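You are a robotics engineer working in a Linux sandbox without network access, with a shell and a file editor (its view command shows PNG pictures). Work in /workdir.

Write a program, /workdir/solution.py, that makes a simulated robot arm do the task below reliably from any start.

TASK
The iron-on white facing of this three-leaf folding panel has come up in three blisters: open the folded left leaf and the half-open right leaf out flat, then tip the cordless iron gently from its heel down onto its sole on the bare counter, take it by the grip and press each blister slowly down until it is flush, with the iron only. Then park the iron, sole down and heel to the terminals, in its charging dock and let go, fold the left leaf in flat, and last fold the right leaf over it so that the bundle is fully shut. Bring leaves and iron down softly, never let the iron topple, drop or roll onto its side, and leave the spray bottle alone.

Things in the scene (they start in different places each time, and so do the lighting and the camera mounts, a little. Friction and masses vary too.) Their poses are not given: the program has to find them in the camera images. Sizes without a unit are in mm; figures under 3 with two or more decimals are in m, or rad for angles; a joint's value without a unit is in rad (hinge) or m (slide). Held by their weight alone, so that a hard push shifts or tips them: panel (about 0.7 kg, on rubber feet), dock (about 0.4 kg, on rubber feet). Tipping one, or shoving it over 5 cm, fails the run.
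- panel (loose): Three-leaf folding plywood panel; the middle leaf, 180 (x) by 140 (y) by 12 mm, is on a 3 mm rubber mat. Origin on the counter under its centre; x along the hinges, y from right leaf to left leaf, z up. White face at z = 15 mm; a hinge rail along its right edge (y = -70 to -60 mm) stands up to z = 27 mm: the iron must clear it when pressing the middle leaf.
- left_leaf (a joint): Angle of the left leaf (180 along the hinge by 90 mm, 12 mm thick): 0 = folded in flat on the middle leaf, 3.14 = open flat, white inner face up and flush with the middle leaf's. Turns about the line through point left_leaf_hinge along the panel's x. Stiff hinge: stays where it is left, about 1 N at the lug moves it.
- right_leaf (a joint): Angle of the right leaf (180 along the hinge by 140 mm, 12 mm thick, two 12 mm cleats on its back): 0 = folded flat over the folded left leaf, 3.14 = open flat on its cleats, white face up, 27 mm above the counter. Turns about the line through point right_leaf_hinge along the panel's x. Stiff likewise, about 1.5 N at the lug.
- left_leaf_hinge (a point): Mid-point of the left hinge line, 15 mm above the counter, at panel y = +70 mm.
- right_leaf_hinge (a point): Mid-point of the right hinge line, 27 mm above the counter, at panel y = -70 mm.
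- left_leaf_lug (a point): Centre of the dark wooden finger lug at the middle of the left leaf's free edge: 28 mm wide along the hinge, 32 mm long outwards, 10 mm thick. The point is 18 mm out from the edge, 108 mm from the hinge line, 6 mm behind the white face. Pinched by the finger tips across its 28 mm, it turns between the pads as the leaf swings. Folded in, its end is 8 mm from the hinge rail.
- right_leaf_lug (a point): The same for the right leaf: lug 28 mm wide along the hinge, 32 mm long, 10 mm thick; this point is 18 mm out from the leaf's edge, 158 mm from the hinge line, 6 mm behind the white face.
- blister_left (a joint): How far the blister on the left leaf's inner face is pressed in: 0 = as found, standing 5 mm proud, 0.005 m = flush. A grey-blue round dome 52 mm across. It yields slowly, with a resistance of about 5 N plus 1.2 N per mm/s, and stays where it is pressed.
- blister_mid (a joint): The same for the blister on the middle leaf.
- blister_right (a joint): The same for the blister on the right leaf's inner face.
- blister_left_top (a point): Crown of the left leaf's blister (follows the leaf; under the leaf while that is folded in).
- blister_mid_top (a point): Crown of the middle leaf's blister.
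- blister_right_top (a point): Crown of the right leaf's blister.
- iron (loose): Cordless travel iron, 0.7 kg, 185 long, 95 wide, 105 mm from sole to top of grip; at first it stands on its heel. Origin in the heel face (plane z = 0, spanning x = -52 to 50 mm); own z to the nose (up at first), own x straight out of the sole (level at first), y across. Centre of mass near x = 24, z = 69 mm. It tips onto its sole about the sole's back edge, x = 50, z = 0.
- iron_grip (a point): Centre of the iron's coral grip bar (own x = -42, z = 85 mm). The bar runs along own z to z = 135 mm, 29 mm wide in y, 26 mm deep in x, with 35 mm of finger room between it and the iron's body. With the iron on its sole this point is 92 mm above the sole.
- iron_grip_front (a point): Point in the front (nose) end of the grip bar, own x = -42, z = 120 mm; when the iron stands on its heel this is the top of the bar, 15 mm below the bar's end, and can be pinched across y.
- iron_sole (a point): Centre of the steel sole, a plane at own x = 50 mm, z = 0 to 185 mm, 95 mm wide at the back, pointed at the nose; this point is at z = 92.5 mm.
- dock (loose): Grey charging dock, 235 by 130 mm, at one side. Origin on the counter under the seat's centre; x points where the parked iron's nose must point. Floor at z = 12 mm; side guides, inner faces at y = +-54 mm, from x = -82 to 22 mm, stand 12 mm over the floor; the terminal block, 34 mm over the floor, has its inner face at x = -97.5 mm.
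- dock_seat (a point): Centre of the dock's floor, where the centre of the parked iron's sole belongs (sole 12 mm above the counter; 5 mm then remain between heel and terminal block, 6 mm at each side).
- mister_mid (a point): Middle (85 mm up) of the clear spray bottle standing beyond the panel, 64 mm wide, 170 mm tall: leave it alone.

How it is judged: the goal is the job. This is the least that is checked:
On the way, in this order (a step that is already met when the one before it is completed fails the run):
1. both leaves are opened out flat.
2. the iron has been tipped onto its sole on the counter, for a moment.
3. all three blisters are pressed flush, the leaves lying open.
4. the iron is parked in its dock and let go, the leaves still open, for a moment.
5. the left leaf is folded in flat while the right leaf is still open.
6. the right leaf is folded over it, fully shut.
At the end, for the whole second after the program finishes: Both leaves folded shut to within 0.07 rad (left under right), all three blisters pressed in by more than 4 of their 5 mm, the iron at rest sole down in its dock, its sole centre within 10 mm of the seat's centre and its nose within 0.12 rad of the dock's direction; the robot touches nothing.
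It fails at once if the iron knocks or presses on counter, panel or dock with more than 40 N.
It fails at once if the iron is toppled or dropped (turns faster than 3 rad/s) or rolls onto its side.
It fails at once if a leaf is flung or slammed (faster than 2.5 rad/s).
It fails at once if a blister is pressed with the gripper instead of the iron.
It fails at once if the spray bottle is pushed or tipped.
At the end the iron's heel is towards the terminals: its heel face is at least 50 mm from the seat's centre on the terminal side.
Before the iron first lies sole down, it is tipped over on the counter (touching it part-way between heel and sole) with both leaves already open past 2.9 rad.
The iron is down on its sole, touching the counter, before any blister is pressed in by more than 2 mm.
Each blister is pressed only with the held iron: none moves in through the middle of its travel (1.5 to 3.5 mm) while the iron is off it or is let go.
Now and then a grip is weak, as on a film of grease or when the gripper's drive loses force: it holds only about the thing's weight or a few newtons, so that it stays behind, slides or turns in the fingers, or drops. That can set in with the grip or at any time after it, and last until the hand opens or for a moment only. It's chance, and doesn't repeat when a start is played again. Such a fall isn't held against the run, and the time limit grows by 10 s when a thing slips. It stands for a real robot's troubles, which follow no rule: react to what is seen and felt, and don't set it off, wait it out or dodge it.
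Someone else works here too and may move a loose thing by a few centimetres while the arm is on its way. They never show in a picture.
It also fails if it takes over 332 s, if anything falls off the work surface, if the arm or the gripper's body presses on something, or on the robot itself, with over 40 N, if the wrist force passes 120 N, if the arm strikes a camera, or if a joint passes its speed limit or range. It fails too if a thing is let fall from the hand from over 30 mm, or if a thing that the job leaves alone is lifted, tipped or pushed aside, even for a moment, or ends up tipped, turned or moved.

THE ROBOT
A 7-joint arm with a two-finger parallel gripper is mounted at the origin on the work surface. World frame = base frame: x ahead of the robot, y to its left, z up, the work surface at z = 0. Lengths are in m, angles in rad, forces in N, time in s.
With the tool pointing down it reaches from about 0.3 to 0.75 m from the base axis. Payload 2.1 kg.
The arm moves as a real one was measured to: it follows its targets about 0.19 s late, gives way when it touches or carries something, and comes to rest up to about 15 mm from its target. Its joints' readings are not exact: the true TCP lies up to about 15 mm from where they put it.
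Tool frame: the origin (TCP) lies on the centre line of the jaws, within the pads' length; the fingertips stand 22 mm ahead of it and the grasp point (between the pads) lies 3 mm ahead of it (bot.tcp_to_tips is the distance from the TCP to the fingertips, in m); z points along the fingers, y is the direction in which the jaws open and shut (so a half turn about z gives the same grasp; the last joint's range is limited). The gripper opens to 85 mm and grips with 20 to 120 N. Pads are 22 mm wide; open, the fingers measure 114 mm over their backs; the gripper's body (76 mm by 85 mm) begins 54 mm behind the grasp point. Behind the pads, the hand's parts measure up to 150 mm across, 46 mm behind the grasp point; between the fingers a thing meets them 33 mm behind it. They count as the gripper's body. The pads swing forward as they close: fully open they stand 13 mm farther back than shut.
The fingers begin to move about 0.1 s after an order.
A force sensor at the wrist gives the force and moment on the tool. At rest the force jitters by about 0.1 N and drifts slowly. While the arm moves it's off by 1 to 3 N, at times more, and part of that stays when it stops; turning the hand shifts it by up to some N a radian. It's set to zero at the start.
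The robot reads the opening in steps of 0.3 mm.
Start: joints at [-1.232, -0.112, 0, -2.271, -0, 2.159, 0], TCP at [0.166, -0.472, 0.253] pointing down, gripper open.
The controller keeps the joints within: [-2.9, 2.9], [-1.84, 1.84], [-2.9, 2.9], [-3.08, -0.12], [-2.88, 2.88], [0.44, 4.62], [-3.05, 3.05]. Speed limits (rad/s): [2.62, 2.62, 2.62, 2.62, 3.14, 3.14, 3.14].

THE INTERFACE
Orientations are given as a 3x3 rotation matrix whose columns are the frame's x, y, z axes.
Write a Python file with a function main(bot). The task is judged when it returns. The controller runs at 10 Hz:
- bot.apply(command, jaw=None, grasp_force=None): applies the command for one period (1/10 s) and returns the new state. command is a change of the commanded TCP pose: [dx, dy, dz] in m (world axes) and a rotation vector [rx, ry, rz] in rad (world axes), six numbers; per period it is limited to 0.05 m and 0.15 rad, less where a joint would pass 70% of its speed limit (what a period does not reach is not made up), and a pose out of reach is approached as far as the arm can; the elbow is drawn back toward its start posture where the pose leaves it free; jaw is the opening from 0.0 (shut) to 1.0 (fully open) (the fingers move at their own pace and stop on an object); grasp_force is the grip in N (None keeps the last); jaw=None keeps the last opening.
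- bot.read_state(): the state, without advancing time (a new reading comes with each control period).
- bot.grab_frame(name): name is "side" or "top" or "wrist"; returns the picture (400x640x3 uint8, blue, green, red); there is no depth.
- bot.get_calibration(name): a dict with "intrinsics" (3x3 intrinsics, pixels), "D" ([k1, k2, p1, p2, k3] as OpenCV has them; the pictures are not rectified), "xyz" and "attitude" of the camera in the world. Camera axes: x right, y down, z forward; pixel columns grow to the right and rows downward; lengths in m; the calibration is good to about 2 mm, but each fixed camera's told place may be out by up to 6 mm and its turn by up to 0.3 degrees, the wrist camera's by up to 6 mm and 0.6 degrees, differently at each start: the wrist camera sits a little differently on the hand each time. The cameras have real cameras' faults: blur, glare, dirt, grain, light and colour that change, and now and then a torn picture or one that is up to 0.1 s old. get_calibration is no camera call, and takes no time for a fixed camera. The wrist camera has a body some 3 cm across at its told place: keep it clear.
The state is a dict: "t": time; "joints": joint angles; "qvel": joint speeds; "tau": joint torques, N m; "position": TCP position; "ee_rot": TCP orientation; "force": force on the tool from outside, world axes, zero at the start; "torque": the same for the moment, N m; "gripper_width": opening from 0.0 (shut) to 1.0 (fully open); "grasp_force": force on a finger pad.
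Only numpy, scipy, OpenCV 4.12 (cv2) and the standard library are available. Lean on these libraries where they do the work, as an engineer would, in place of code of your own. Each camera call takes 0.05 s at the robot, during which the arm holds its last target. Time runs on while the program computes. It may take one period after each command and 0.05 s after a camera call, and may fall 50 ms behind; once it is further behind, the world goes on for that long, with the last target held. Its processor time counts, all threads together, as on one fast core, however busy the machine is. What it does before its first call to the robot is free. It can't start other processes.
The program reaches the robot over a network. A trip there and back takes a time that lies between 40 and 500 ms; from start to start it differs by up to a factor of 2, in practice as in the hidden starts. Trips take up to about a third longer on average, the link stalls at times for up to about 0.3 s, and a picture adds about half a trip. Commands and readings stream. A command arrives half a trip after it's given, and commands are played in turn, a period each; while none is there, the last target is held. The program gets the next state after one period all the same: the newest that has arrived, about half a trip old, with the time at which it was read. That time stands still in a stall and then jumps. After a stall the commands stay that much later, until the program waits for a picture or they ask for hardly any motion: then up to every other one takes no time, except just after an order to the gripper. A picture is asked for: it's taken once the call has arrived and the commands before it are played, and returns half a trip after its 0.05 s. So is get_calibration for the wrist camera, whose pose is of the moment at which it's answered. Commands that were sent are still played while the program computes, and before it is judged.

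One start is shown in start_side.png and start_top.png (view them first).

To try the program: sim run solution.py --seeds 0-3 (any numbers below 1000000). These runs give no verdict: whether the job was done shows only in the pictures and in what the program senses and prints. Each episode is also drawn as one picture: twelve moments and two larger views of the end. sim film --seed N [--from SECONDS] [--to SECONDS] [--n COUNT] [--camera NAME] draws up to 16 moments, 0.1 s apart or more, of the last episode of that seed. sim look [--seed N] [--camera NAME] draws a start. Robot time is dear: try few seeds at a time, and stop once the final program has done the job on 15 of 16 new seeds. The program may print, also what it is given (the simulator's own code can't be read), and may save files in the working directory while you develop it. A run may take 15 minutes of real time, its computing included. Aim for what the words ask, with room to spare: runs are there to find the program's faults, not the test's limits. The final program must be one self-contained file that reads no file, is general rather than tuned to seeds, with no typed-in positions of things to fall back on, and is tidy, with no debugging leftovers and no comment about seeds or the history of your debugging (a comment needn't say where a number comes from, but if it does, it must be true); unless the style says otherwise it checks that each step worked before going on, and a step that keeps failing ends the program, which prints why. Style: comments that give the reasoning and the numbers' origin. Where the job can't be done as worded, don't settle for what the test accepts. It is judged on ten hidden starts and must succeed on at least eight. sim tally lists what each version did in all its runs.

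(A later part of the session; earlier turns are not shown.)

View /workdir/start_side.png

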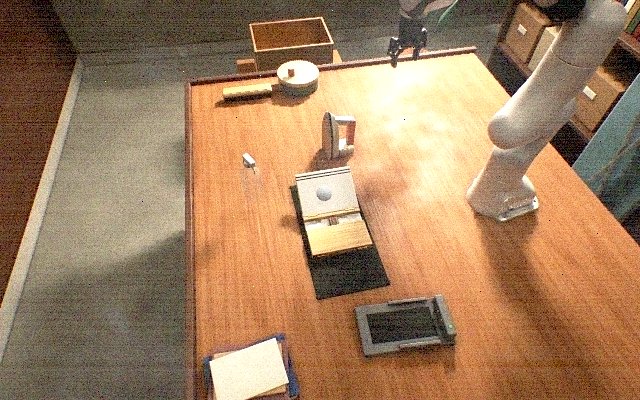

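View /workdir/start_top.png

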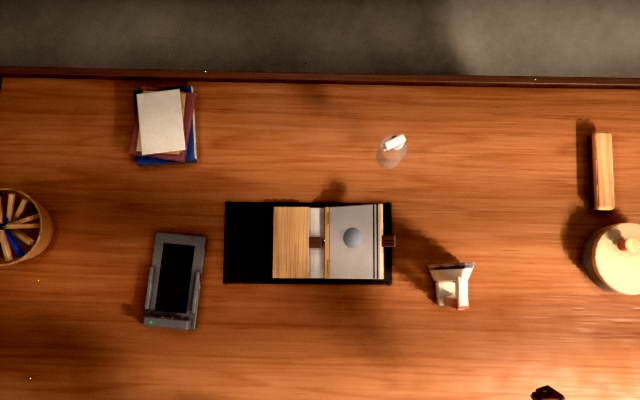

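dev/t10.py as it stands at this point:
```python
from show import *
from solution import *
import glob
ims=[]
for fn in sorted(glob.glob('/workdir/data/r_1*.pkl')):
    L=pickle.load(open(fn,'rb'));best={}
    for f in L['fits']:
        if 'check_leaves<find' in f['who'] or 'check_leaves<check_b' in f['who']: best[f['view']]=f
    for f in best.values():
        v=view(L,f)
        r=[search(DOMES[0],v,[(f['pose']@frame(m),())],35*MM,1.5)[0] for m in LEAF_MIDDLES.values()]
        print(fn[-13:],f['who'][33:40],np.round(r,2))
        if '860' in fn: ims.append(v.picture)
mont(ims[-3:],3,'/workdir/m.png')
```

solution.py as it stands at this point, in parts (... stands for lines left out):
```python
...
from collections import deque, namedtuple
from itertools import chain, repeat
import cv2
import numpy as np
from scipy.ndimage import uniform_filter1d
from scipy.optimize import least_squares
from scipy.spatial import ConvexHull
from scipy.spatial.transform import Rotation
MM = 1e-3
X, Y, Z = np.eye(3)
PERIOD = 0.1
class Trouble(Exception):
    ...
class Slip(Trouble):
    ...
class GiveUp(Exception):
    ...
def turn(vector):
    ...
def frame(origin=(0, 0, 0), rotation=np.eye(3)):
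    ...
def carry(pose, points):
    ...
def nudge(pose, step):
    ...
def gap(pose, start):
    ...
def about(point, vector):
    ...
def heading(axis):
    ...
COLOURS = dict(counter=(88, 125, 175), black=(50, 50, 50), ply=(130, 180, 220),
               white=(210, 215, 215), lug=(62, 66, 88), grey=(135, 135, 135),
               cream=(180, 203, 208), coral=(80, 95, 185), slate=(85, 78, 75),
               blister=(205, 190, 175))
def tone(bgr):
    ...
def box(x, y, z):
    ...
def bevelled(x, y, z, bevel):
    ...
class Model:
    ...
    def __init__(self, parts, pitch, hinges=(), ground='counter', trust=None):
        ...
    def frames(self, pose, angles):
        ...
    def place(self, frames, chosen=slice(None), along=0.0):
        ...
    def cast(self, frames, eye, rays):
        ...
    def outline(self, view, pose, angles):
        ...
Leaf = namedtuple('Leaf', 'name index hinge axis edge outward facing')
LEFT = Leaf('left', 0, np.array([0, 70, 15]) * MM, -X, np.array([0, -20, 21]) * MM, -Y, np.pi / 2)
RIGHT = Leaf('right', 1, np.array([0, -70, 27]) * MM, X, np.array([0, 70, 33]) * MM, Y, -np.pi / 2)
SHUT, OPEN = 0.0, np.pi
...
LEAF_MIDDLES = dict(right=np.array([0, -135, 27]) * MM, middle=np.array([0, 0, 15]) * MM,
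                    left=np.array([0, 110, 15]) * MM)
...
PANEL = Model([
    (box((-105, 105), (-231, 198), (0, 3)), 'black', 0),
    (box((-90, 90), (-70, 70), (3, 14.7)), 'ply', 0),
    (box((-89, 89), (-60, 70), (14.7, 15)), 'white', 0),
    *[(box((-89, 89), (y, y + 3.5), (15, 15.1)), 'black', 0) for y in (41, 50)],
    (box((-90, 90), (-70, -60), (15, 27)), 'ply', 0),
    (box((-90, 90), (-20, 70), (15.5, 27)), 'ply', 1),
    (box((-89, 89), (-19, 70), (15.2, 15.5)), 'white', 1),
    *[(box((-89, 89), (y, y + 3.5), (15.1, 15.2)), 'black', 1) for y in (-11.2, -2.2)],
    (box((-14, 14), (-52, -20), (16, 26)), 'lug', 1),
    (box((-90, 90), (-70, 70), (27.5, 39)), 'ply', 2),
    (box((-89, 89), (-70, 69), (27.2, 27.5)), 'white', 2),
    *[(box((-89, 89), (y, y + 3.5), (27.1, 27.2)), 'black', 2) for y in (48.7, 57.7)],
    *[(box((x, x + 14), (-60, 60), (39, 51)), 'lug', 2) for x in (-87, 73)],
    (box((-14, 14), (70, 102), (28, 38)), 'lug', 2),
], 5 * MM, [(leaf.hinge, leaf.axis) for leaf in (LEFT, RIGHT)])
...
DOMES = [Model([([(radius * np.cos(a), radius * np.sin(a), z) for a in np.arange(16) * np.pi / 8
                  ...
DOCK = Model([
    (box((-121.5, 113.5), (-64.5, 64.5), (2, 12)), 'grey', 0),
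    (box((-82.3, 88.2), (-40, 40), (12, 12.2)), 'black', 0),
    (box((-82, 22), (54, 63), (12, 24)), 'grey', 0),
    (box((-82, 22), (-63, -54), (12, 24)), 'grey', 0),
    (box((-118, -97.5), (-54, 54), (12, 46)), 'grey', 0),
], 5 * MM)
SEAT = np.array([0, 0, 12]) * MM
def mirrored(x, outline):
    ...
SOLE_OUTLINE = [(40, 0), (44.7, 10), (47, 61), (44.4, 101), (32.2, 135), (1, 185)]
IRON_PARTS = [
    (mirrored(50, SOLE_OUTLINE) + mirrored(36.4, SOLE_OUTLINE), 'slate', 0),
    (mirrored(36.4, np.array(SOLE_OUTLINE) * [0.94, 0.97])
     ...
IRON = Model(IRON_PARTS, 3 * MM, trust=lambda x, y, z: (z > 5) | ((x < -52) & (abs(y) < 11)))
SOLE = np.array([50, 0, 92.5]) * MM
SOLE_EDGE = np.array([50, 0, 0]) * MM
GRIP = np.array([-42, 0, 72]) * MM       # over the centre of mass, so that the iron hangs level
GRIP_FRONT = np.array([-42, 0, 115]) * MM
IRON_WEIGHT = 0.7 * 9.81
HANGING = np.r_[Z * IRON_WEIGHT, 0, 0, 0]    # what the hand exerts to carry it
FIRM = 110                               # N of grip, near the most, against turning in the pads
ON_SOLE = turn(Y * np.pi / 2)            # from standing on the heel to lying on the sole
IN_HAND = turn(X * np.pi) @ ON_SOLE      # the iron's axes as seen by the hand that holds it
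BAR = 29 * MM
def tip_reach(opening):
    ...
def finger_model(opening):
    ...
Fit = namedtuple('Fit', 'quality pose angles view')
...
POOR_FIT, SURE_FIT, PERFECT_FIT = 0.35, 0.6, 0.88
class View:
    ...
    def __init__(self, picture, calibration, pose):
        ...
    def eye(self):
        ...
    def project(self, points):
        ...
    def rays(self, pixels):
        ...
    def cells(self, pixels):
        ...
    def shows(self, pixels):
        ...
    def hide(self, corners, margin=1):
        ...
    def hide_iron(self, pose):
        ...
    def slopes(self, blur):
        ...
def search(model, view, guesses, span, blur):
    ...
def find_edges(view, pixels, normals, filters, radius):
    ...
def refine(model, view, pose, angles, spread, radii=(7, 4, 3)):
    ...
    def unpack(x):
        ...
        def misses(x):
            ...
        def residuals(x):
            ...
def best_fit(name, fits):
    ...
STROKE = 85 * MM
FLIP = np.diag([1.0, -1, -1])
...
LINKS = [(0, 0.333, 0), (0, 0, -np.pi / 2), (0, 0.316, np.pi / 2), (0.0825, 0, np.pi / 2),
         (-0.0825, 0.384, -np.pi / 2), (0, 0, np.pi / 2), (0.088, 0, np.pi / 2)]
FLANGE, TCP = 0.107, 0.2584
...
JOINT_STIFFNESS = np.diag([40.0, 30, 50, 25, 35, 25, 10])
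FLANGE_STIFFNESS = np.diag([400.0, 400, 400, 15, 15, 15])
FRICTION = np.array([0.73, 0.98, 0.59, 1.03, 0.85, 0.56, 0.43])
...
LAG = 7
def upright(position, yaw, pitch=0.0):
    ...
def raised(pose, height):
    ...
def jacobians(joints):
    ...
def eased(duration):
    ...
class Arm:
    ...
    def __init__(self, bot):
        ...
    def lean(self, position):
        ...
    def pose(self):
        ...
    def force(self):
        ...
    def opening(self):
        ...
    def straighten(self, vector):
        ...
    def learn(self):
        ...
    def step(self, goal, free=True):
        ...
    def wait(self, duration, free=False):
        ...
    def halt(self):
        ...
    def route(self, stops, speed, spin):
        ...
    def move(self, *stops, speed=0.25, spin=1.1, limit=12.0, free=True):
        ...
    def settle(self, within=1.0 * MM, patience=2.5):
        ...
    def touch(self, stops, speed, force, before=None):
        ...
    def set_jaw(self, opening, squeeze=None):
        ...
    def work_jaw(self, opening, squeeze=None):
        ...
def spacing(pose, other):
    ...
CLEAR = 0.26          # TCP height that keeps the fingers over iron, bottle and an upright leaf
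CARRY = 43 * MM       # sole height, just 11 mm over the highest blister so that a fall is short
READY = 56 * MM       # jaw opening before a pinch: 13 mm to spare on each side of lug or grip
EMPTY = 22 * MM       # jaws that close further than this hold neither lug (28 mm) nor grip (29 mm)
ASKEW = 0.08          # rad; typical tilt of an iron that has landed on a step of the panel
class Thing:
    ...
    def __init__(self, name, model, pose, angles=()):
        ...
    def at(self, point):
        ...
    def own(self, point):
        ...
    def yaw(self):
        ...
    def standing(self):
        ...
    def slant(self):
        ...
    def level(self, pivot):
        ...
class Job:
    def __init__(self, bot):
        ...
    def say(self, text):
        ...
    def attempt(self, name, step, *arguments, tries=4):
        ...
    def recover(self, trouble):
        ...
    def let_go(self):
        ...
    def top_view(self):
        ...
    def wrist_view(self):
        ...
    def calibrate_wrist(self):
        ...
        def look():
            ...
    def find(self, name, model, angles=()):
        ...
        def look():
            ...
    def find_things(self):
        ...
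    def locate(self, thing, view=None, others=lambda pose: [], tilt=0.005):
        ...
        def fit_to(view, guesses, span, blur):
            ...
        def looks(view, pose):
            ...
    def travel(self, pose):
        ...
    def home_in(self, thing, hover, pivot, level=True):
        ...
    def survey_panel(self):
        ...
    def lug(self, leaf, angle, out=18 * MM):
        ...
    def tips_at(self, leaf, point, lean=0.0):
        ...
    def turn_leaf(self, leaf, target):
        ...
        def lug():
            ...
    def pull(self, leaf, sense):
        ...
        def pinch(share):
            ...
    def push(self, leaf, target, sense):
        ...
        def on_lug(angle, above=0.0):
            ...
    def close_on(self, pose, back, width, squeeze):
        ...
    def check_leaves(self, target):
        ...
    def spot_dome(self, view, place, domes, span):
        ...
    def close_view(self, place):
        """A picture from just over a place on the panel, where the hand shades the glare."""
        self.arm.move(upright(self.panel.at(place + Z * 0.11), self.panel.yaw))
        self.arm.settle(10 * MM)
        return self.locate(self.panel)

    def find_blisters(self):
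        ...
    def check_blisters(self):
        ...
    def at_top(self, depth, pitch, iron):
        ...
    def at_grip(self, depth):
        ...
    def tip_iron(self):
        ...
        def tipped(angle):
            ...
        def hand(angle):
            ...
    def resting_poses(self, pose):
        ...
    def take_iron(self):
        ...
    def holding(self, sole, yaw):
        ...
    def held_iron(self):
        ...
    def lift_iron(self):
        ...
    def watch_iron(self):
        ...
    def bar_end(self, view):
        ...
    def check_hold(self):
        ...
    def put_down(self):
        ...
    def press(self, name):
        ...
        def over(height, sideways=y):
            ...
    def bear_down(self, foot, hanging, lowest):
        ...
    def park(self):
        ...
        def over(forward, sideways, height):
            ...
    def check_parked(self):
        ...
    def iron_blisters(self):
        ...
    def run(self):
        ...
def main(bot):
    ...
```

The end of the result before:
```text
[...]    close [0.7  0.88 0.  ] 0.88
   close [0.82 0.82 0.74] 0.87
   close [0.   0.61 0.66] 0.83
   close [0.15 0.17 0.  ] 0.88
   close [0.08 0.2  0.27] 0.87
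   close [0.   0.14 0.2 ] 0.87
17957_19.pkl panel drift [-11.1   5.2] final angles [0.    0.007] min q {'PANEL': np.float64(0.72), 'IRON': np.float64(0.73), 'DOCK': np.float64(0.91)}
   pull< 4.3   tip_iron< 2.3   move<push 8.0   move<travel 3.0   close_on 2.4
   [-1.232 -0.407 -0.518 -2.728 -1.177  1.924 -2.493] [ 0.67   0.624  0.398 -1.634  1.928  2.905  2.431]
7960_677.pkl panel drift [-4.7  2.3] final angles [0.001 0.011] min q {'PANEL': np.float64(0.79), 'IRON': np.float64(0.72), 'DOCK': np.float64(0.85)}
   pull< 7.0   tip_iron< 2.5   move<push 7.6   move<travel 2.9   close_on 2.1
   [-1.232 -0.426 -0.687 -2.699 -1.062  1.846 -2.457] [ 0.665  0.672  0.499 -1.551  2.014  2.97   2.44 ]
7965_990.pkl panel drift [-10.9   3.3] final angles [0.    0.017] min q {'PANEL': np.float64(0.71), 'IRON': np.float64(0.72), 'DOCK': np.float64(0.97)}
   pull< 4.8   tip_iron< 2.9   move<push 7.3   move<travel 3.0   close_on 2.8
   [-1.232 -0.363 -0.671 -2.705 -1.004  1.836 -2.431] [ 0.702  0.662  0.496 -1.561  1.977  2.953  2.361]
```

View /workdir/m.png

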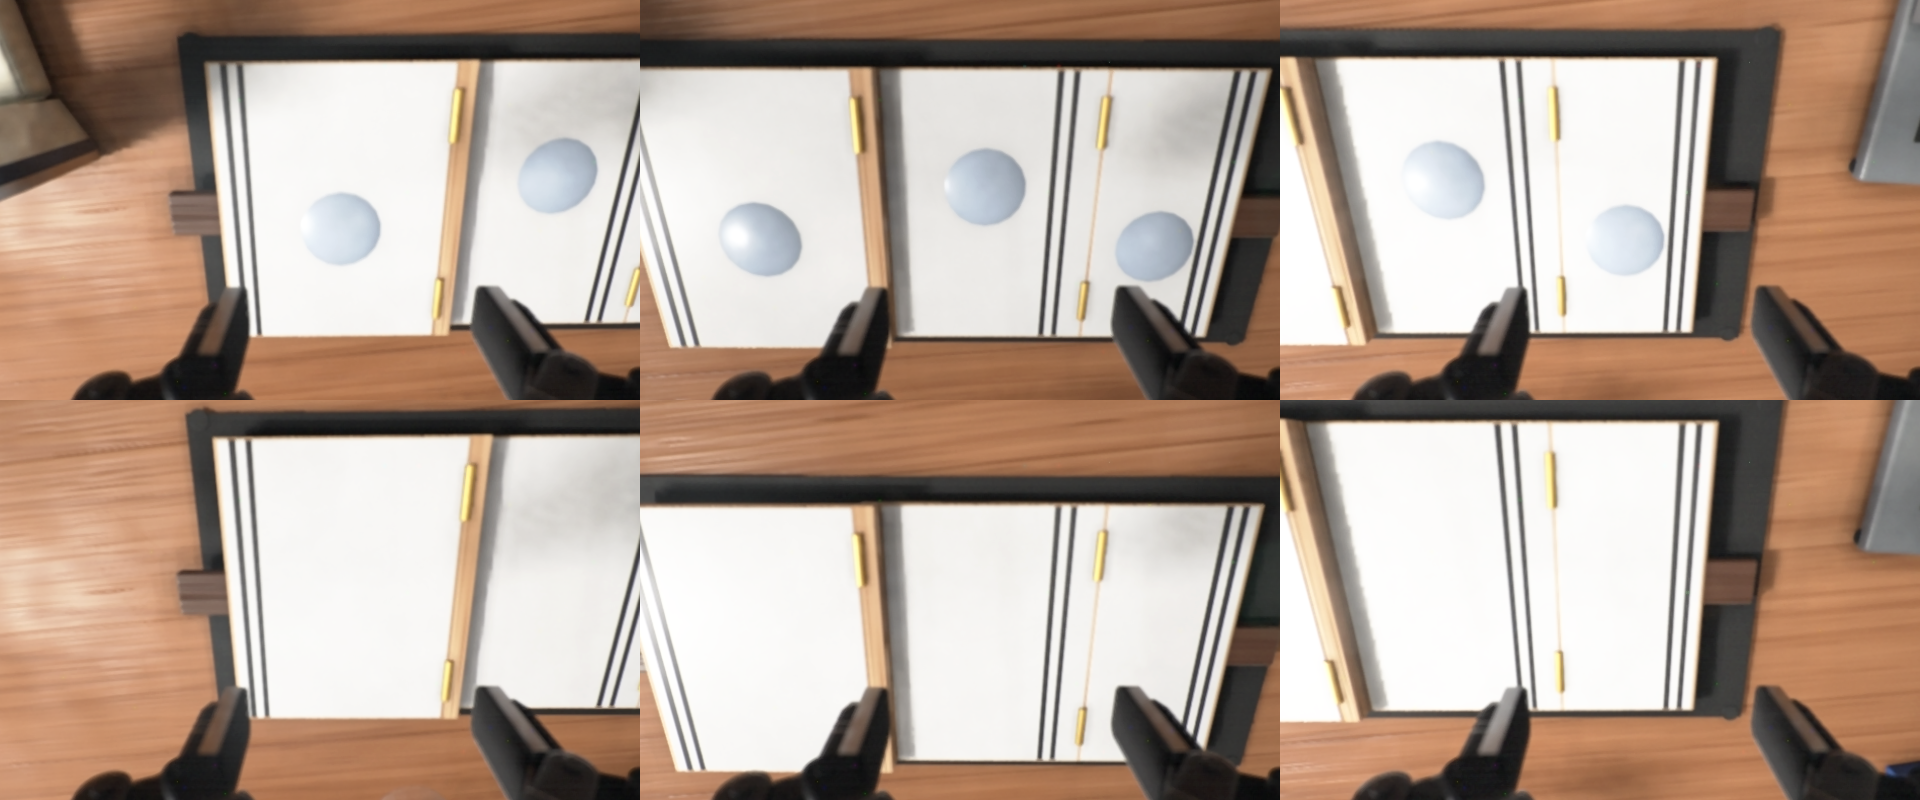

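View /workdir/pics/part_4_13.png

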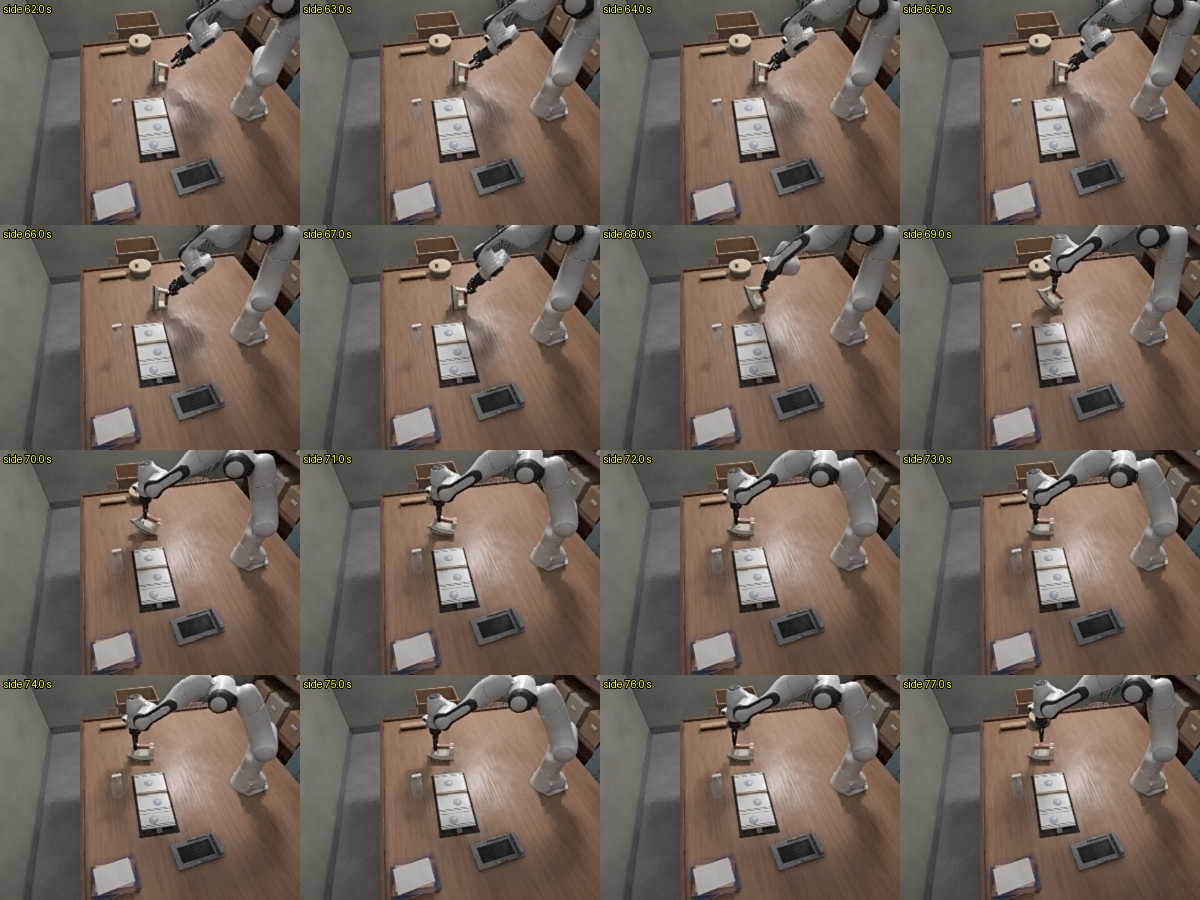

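```bash
cd /workdir && python3 - <<'E'
exec(open('/workdir/dev/ed.py').read())
rep("A picture from just over a place on the panel, where the hand shades the glare.","A picture from just over the panel, in which the facing is less overexposed.")
save()
E
sed -n 1,135p solution.py | head -60; md5sum solution.py; sim run solution.py --seeds 100-103 | tee data/final_100.txt
```

```text
"""Open the folding panel, iron its three blisters flush, park the iron and fold the panel shut.

Seeing: each thing is a few convex parts, whose edges are fitted to a picture. The top camera
finds the things; the wrist camera measures them again just before each touch. Measuring from
the hand cancels the error of the joint readings and catches things that have been moved.

Moving: the arm is soft and its joints stick, so every command leads its goal by the deflection
that friction and load will take. Every move watches the wrist force.

Sizes come from the task's description unless a comment says that they were measured.
Models are written in mm; everything else is in m, rad, N and s.
"""
from collections import deque, namedtuple
from itertools import chain, repeat

import cv2
import numpy as np
from scipy.ndimage import uniform_filter1d
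from scipy.optimize import least_squares
from scipy.spatial import ConvexHull
from scipy.spatial.transform import Rotation

MM = 1e-3
X, Y, Z = np.eye(3)
PERIOD = 0.1


class Trouble(Exception):
    """A step did not work; it may be tried again."""


class Slip(Trouble):
    """The held thing has moved in the fingers or left them."""


class GiveUp(Exception):
    """A step keeps failing."""


# ---------------------------------------------------------------- geometry

def turn(vector):
    return Rotation.from_rotvec(vector).as_matrix()


def frame(origin=(0, 0, 0), rotation=np.eye(3)):
    pose = np.eye(4)
    pose[:3, :3], pose[:3, 3] = rotation, origin
    return pose


def carry(pose, points):
    return np.asarray(points) @ pose[:3, :3].T + pose[:3, 3]


def nudge(pose, step):
    """The pose shifted by step[:3] and turned about its own origin by step[3:6], world axes."""
    return frame(pose[:3, 3] + step[:3], turn(step[3:6]) @ pose[:3, :3])


ae2f3d04bca9f1043cc6bc5989d2b0b1  solution.py
seed 100: ran (189.27 s, 5.86 s of it while the program computed)
  peaks (forces smoothed over 0.04 s; joint_speed as a share of its limit): {'wrist_N': 12.99, 'joint_speed': 0.68}
  printed:
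      0.0 s  calibrate the wrist camera: done
      0.0 s  find the things: done
     17.4 s  open the right leaf: done
     46.9 s  open the left leaf: done
     50.6 s  find the blisters: done
     71.0 s  tip the iron: done
     89.2 s  the left blister sank 5.8 mm
     90.0 s  press the left blister: done
     99.6 s  the middle blister sank 5.7 mm
    100.4 s  press the middle blister: done
    110.2 s  the right blister sank 6.0 mm
    110.8 s  press the right blister: done
    122.6 s  the sole is [2.5 2.3] mm and -0.009 rad off the seat
    122.6 s  park the iron: done
    126.1 s  check the blisters: done
    153.7 s  fold the left leaf: done
    184.5 s  fold the right leaf: done
    187.8 s  check the bundle: done
seed 101: ran (188.75 s, 6.06 s of it while the program computed)
  peaks (forces smoothed over 0.04 s; joint_speed as a share of its limit): {'wrist_N': 11.94, 'joint_speed': 0.57}
  printed:
      0.0 s  calibrate the wrist camera: done
      0.0 s  find the things: done
     17.9 s  open the right leaf: done
     46.7 s  open the left leaf: done
     50.3 s  find the blisters: done
     69.9 s  tip the iron: done
     88.1 s  the right blister sank 5.7 mm
     88.7 s  press the right blister: done
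     98.7 s  the middle blister sank 5.6 mm
     99.5 s  press the middle blister: done
    108.8 s  the left blister sank 5.7 mm
    109.6 s  press the left blister: done
    123.1 s  the sole is [ 3.3 -0.9] mm and -0.010 rad off the seat
    123.1 s  park the iron: done
    126.5 s  check the blisters: done
    152.1 s  fold the left leaf: done
    183.8 s  fold the right leaf: done
    187.3 s  check the bundle: done
seed 102: ran (184.77 s, 5.61 s of it while the program computed)
  peaks (forces smoothed over 0.04 s; joint_speed as a share of its limit): {'wrist_N': 11.48, 'joint_speed': 0.57}; upsets: ['iron was moved 26 mm at 10.0 s']
  printed:
      0.0 s  calibrate the wrist camera: done
      0.0 s  find the things: done
     16.5 s  open the right leaf: done
     45.1 s  open the left leaf: done
     48.7 s  find the blisters: done
     69.0 s  tip the iron: done
     87.0 s  the right blister sank 5.6 mm
     87.6 s  press the right blister: done
     97.7 s  the middle blister sank 5.5 mm
     98.5 s  press the middle blister: done
    108.4 s  the left blister sank 5.8 mm
    109.2 s  press the left blister: done
    120.8 s  the sole is [ 3.8 -0.9] mm and -0.002 rad off the seat
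    120.8 s  park the iron: done
    124.0 s  check the blisters: done
    150.9 s  fold the left leaf: done
    180.0 s  fold the right leaf: done
    183.3 s  check the bundle: done
seed 103: ran (192.64 s, 8.14 s of it while the program computed)
  peaks (forces smoothed over 0.04 s; joint_speed as a share of its limit): {'wrist_N': 11.71, 'joint_speed': 0.63}; upsets: ['iron was moved 18 mm at 40.4 s']
  printed:
      0.0 s  calibrate the wrist camera: done
      0.0 s  find the things: done
     20.3 s  open the right leaf: done
     48.5 s  open the left leaf: done
     52.2 s  find the blisters: done
     73.6 s  tip the iron: done
     92.0 s  the left blister sank 5.5 mm
     92.8 s  press the left blister: done
    103.5 s  the middle blister sank 5.7 mm
    104.3 s  press the middle blister: done
    114.5 s  the right blister sank 5.8 mm
    115.1 s  press the right blister: done
    127.5 s  the sole is [3.2 0. ] mm and -0.013 rad off the seat
    127.5 s  park the iron: done
    130.6 s  check the blisters: done
    157.2 s  fold the left leaf: done
    187.7 s  fold the right leaf: done
    191.2 s  check the bundle: done
seed 100 drawn, picture: /workdir/pics/film_35_100.png
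seed 101 drawn, picture: /workdir/pics/film_35_101.png
seed 102 drawn, picture: /workdir/pics/film_35_102.png
seed 103 drawn, picture: /workdir/pics/film_35_103.png
4 run
```

```bash
cd /workdir && cat > dev/ends.py <<'E'
import sys,glob,cv2,numpy as np
rows=[]
for s in sys.argv[1:]:
    f=max(glob.glob(f'/workdir/pics/film_*_{s}.png'),key=lambda p:int(p.split('_')[-2]));im=cv2.imread(f)
    t=lambda k:im[k//4*225:k//4*225+225,k%4*300:k%4*300+300]
    end=cv2.resize(im[675:],(1200,450))
    left=np.vstack([np.hstack([t(0),t(3)]),np.hstack([t(7),t(11)])])
    r=np.hstack([left,end]);cv2.putText(r,s,(610,60),0,1.2,(255,255,0),3);rows.append(r)
cv2.imwrite('/workdir/m.png',np.vstack(rows))
E
python3 dev/ends.py 100 101 102 103; sed -n '78,300p' solution.py | grep -n '#\|"""' ; sed -n '440,620p' solution.py | grep '#\|"""'
```

View /workdir/m.png

```text
1:# Typical colours (blue, green, red), read off wrist pictures in middling light. Only the
2:# direction of the difference across an edge is used, so they need not be exact.
10:    """Brightness, warmth and redness as logarithms, whose steps hardly depend on exposure.
13:    """
23:    """A box with bevelled edges, which stands in for one with rounded edges."""
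31:    """Convex parts (corners in mm, colour, link) with sample points along their edges.
35:    """
63:        """World positions of the chosen samples, optionally moved along their edges."""
69:        """For each ray the first part it meets (-1: none) and how far along the ray."""
81:        """The samples seen between two colours.
85:        """
100:        # A fifth of the usual step gives a response of 1, since overexposure leaves little more.
105:# `edge` is the lug's root and `outward` its direction, both with the leaf shut. `facing` is the
106:# hand's turn that keeps the wrist camera over the panel, away from the iron or dock beside it.
111:# The middle of each open leaf's plain facing.
115:# The panel with both leaves shut. The mat's outline, the dark stripes on the facing and the
116:# cleats' places were measured in wrist pictures.
134:# A blister's rim as found, and the smaller rims of one that is only partly pressed in.
139:# The ends of the dock's base, its black floor pad and the outer faces of its walls were measured.
154:# The iron: sole with skirt, body, heel block, grip bar, the bar's end over the block, button and
155:# front post. What the description does not give was measured by fitting to wrist pictures.
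168:# The glossy heel face takes on the counter's colour, so its edges mislead, except the bar's end.
172:GRIP = np.array([-42, 0, 72]) * MM       # over the centre of mass, so that the iron hangs level
175:HANGING = np.r_[Z * IRON_WEIGHT, 0, 0, 0]    # what the hand exerts to carry it
176:FIRM = 110                               # N of grip, near the most, against turning in the pads
177:ON_SOLE = turn(Y * np.pi / 2)            # from standing on the heel to lying on the sole
178:IN_HAND = turn(X * np.pi) @ ON_SOLE      # the iron's axes as seen by the hand that holds it
183:    """How far the fingertips stand ahead of the TCP: 22 mm shut, 13 mm less fully open.
186:    """
191:    """Both pads and their backs in the tool frame, as measured in wrist pictures."""
201:# ------------------------------------------------------------------ vision
204:# Qualities seen in trials: true fits mostly 0.6 to 1, in glare down to 0.4; fits that were one
205:# edge off up to 0.85; fits that were nowhere near about 0.3.
210:    """One rectified picture and the pose of the camera that took it."""
217:        # Rectifying leaves a black margin, whose border must not pass for an edge.
    """A hand pose pointing down, with x at the heading `yaw`; negative pitch points it forward."""
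    """The Jacobians of the TCP and of the flange."""
    """Shares from 0 to 1, one per period, that start and end slowly."""
    """Follows goal poses closely in spite of the arm's softness, friction and lag."""
        self.tilt = np.zeros(3)      # true less reported turn of the hand: radial, sideways, up
        self.trim = np.zeros(6)      # learnt remainder of the tracking error
        self.drag = np.zeros(7)      # -1 to 1: which way each joint's friction is loaded
        self.effort = np.zeros(6)    # force and moment that the TCP is to exert
        self.watch = None            # called every period; raises when a held thing is lost
        """Take in that the hand is really turned by this rotation vector from what was thought."""
        """Trim away the distance from the recent path, which lag alone doesn't cause."""
        scale = np.array([1, 1, 1, 0.2, 0.2, 0.2])     # a radian counts as 0.2 m
        # Trim that was added within the lag cannot show yet and must not be added twice.
        """One control period. `free` says that nothing holds the hand off its goal."""
        # Friction changes sides over 4 mrad of a joint's planned travel. Making up for all of it,
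        # or as promptly for changes of the trim, would set the arm hunting.
        """Give up the rest of a move and stay where the hand is."""
        """Poses, one per period, along straight legs with rounded corners, start and end."""
        # Heading, pitch and roll keep a half turn of the hand on the side its last joint allows.
        """Go through the stops; a change of force over `limit` means that something is in the way.
        """
            # Single readings jump by some N in a fast move, so it takes two in a row.
        """Wait until the hand is still and near its goal, or for `patience` seconds."""
            # The time stamp stands still while the link stalls, and so would the pose.
        """Go through the stops until the upward force has grown by `force`. True if it has."""
        """Order an opening and wait until the fingers have moved and stopped."""
    """One distance between two poses, with 10 mrad counted as 1 mm."""
# --------------------------------------------------------------------- job
CLEAR = 0.26          # TCP height that keeps the fingers over iron, bottle and an upright leaf
CARRY = 43 * MM       # sole height, just 11 mm over the highest blister so that a fall is short
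READY = 56 * MM       # jaw opening before a pinch: 13 mm to spare on each side of lug or grip
```

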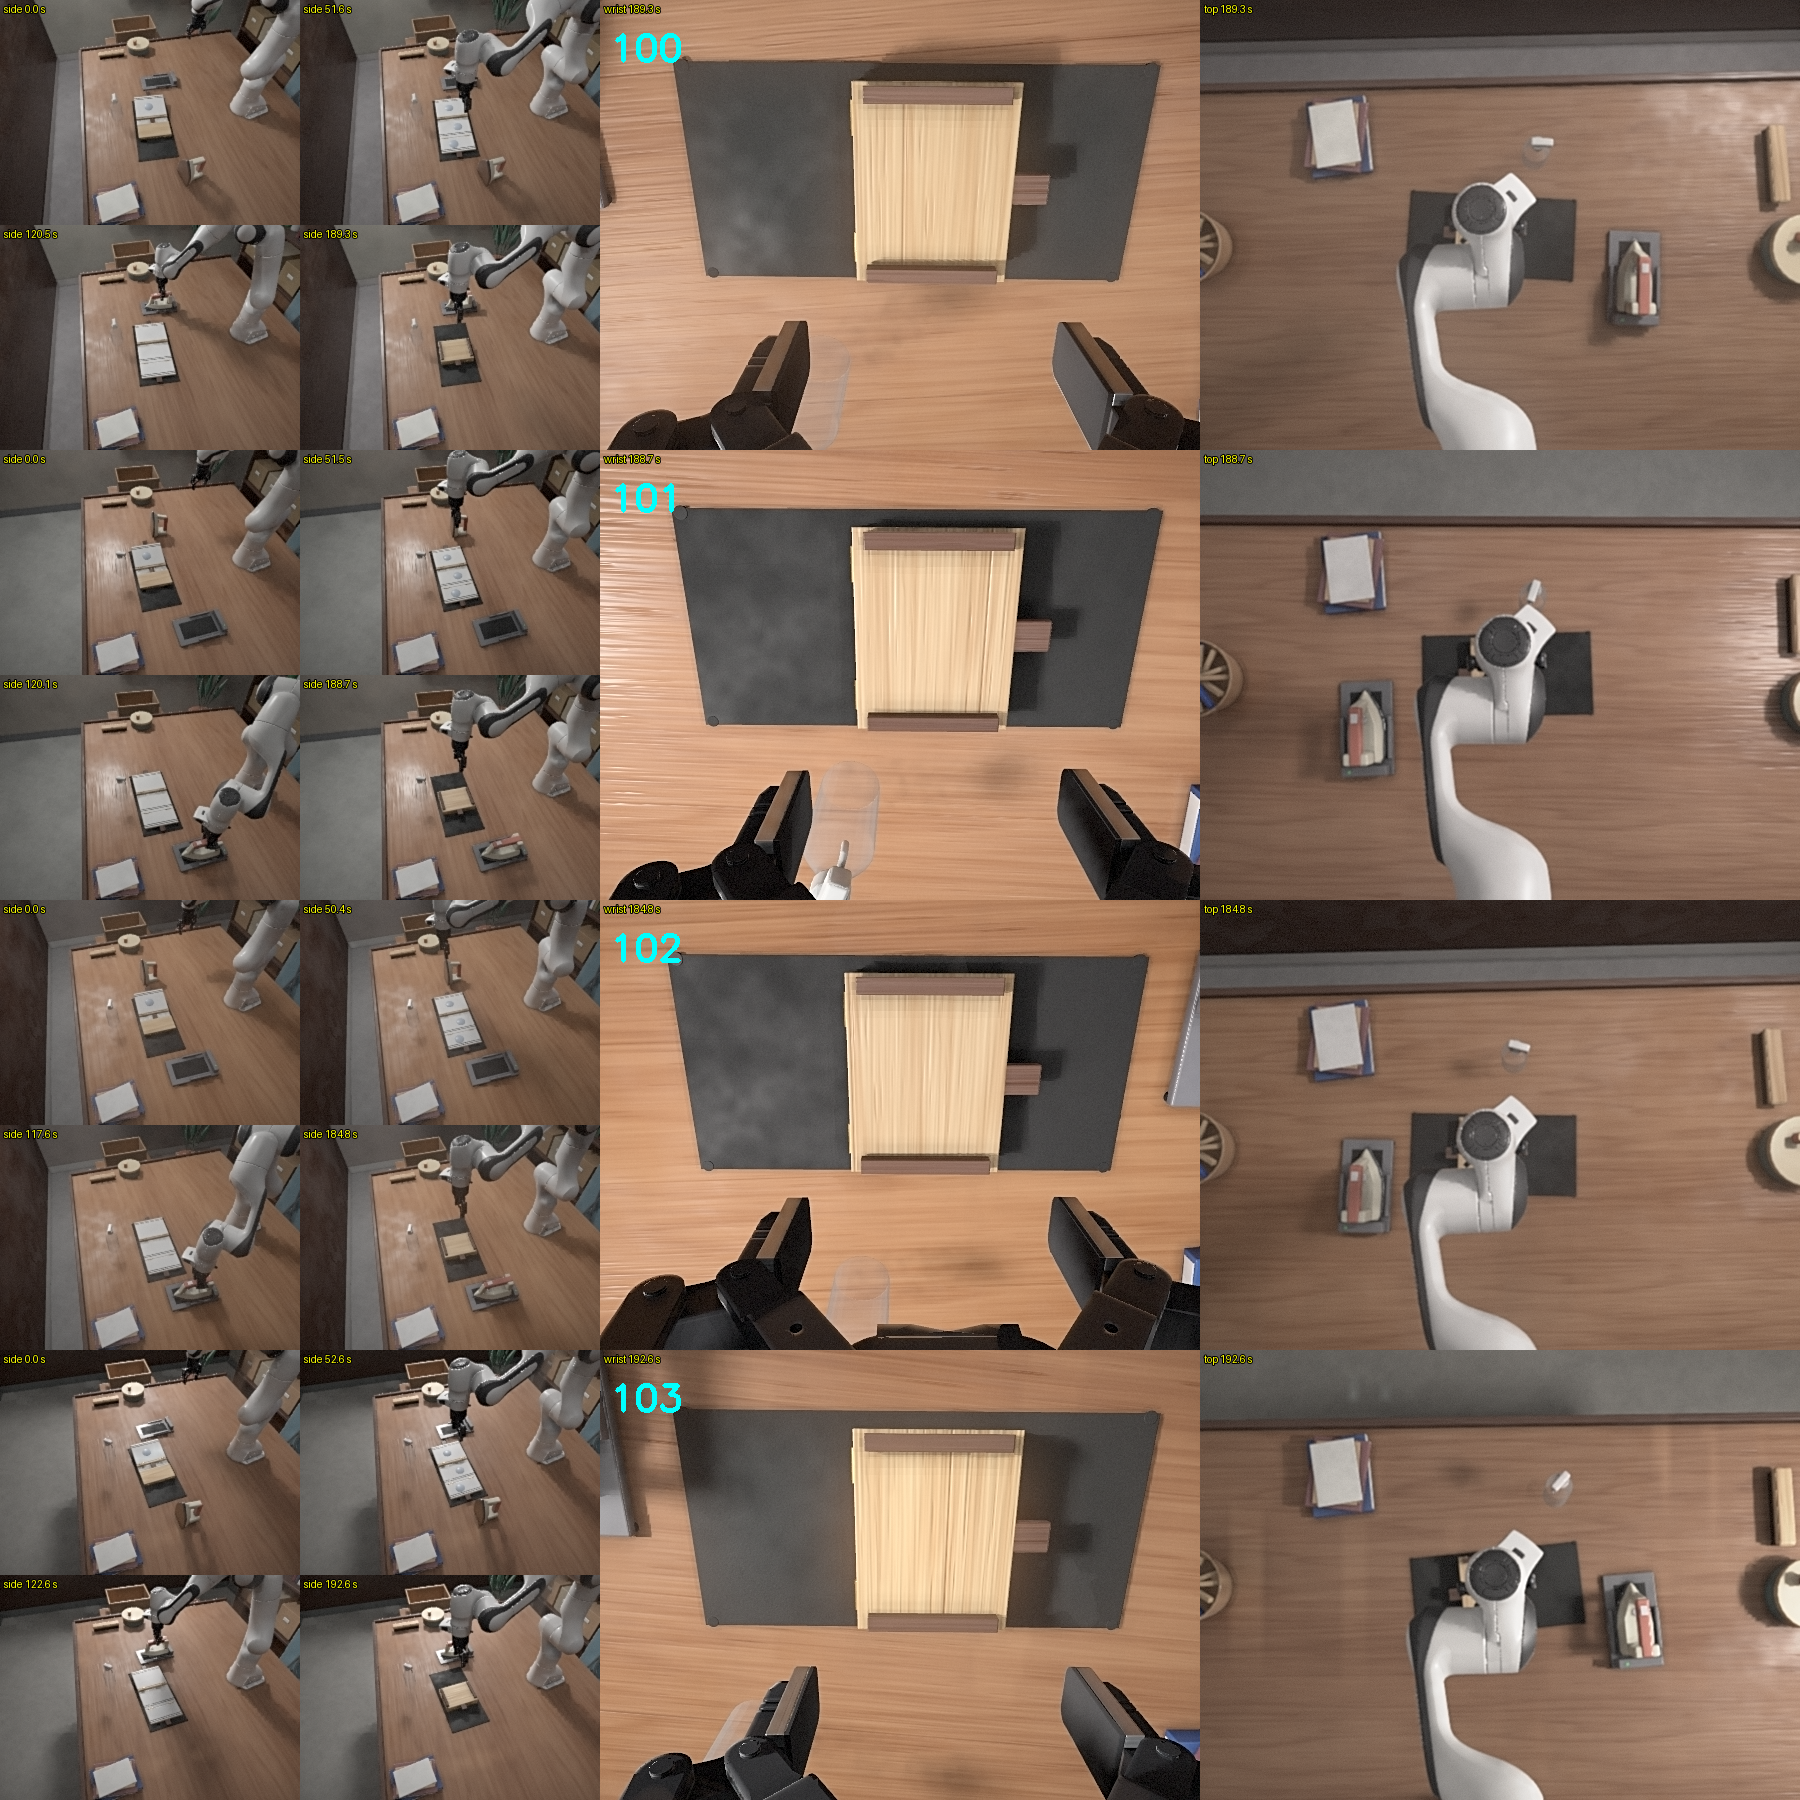

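```bash
cd /workdir && cp solution.py dev/before_comments.py && python3 - <<'E'
exec(open('/workdir/dev/ed.py').read())
rep("Every move watches the wrist force.","Moves towards things watch the wrist force.")
rep("""read off wrist pictures in middling light. Only the
# direction of the difference across an edge is used, so they need not be exact.""","""read off wrist pictures in middling light. What counts is
# the direction of the difference across an edge, so they need not be exact.""")
save()
E
diff dev/before_comments.py solution.py; sim run solution.py --seeds 104-107 > data/final_104.txt; grep -v ": done" data/final_104.txt; grep -c "check the bundle: done" data/final_104.txt; python3 dev/ends.py 104 105 106 107
```

View /workdir/m.png

```text
8c8
< that friction and load will take. Every move watches the wrist force.
---
> that friction and load will take. Moves towards things watch the wrist force.
78,79c78,79
< # Typical colours (blue, green, red), read off wrist pictures in middling light. Only the
< # direction of the difference across an edge is used, so they need not be exact.
---
> # Typical colours (blue, green, red), read off wrist pictures in middling light. What counts is
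> # the direction of the difference across an edge, so they need not be exact.
seed 104: ran (187.73 s, 5.64 s of it while the program computed)
  peaks (forces smoothed over 0.04 s; joint_speed as a share of its limit): {'wrist_N': 12.03, 'joint_speed': 0.51}
  printed:
     88.1 s  the left blister sank 5.6 mm
     98.3 s  the middle blister sank 5.6 mm
    108.8 s  the right blister sank 5.8 mm
    121.6 s  the sole is [2.1 1.1] mm and -0.004 rad off the seat
seed 105: ran (189.42 s, 5.91 s of it while the program computed)
  peaks (forces smoothed over 0.04 s; joint_speed as a share of its limit): {'wrist_N': 10.18, 'joint_speed': 0.57}; upsets: ['iron was moved 29 mm at 14.5 s']
  printed:
     89.0 s  the right blister sank 4.9 mm
     99.7 s  the middle blister sank 5.5 mm
    109.6 s  the left blister sank 5.7 mm
    124.2 s  the sole is [ 6.3 -0.7] mm and -0.003 rad off the seat
seed 106: ran (187.94 s, 5.96 s of it while the program computed)
  peaks (forces smoothed over 0.04 s; joint_speed as a share of its limit): {'wrist_N': 12.96, 'joint_speed': 0.49}
  printed:
     89.3 s  the left blister sank 5.9 mm
     99.5 s  the middle blister sank 5.6 mm
    109.8 s  the right blister sank 5.9 mm
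    122.0 s  the sole is [4.1 2.3] mm and -0.007 rad off the seat
seed 107: ran (188.89 s, 5.33 s of it while the program computed)
  peaks (forces smoothed over 0.04 s; joint_speed as a share of its limit): {'wrist_N': 10.13, 'joint_speed': 0.5}
  printed:
     90.0 s  the right blister sank 5.6 mm
    101.1 s  the middle blister sank 5.5 mm
    110.9 s  the left blister sank 5.6 mm
    123.7 s  the sole is [ 3.6 -0.8] mm and +0.000 rad off the seat
seed 104 drawn, picture: /workdir/pics/film_39_104.png
seed 105 drawn, picture: /workdir/pics/film_39_105.png
seed 106 drawn, picture: /workdir/pics/film_39_106.png
seed 107 drawn, picture: /workdir/pics/film_39_107.png
4 run
4
```

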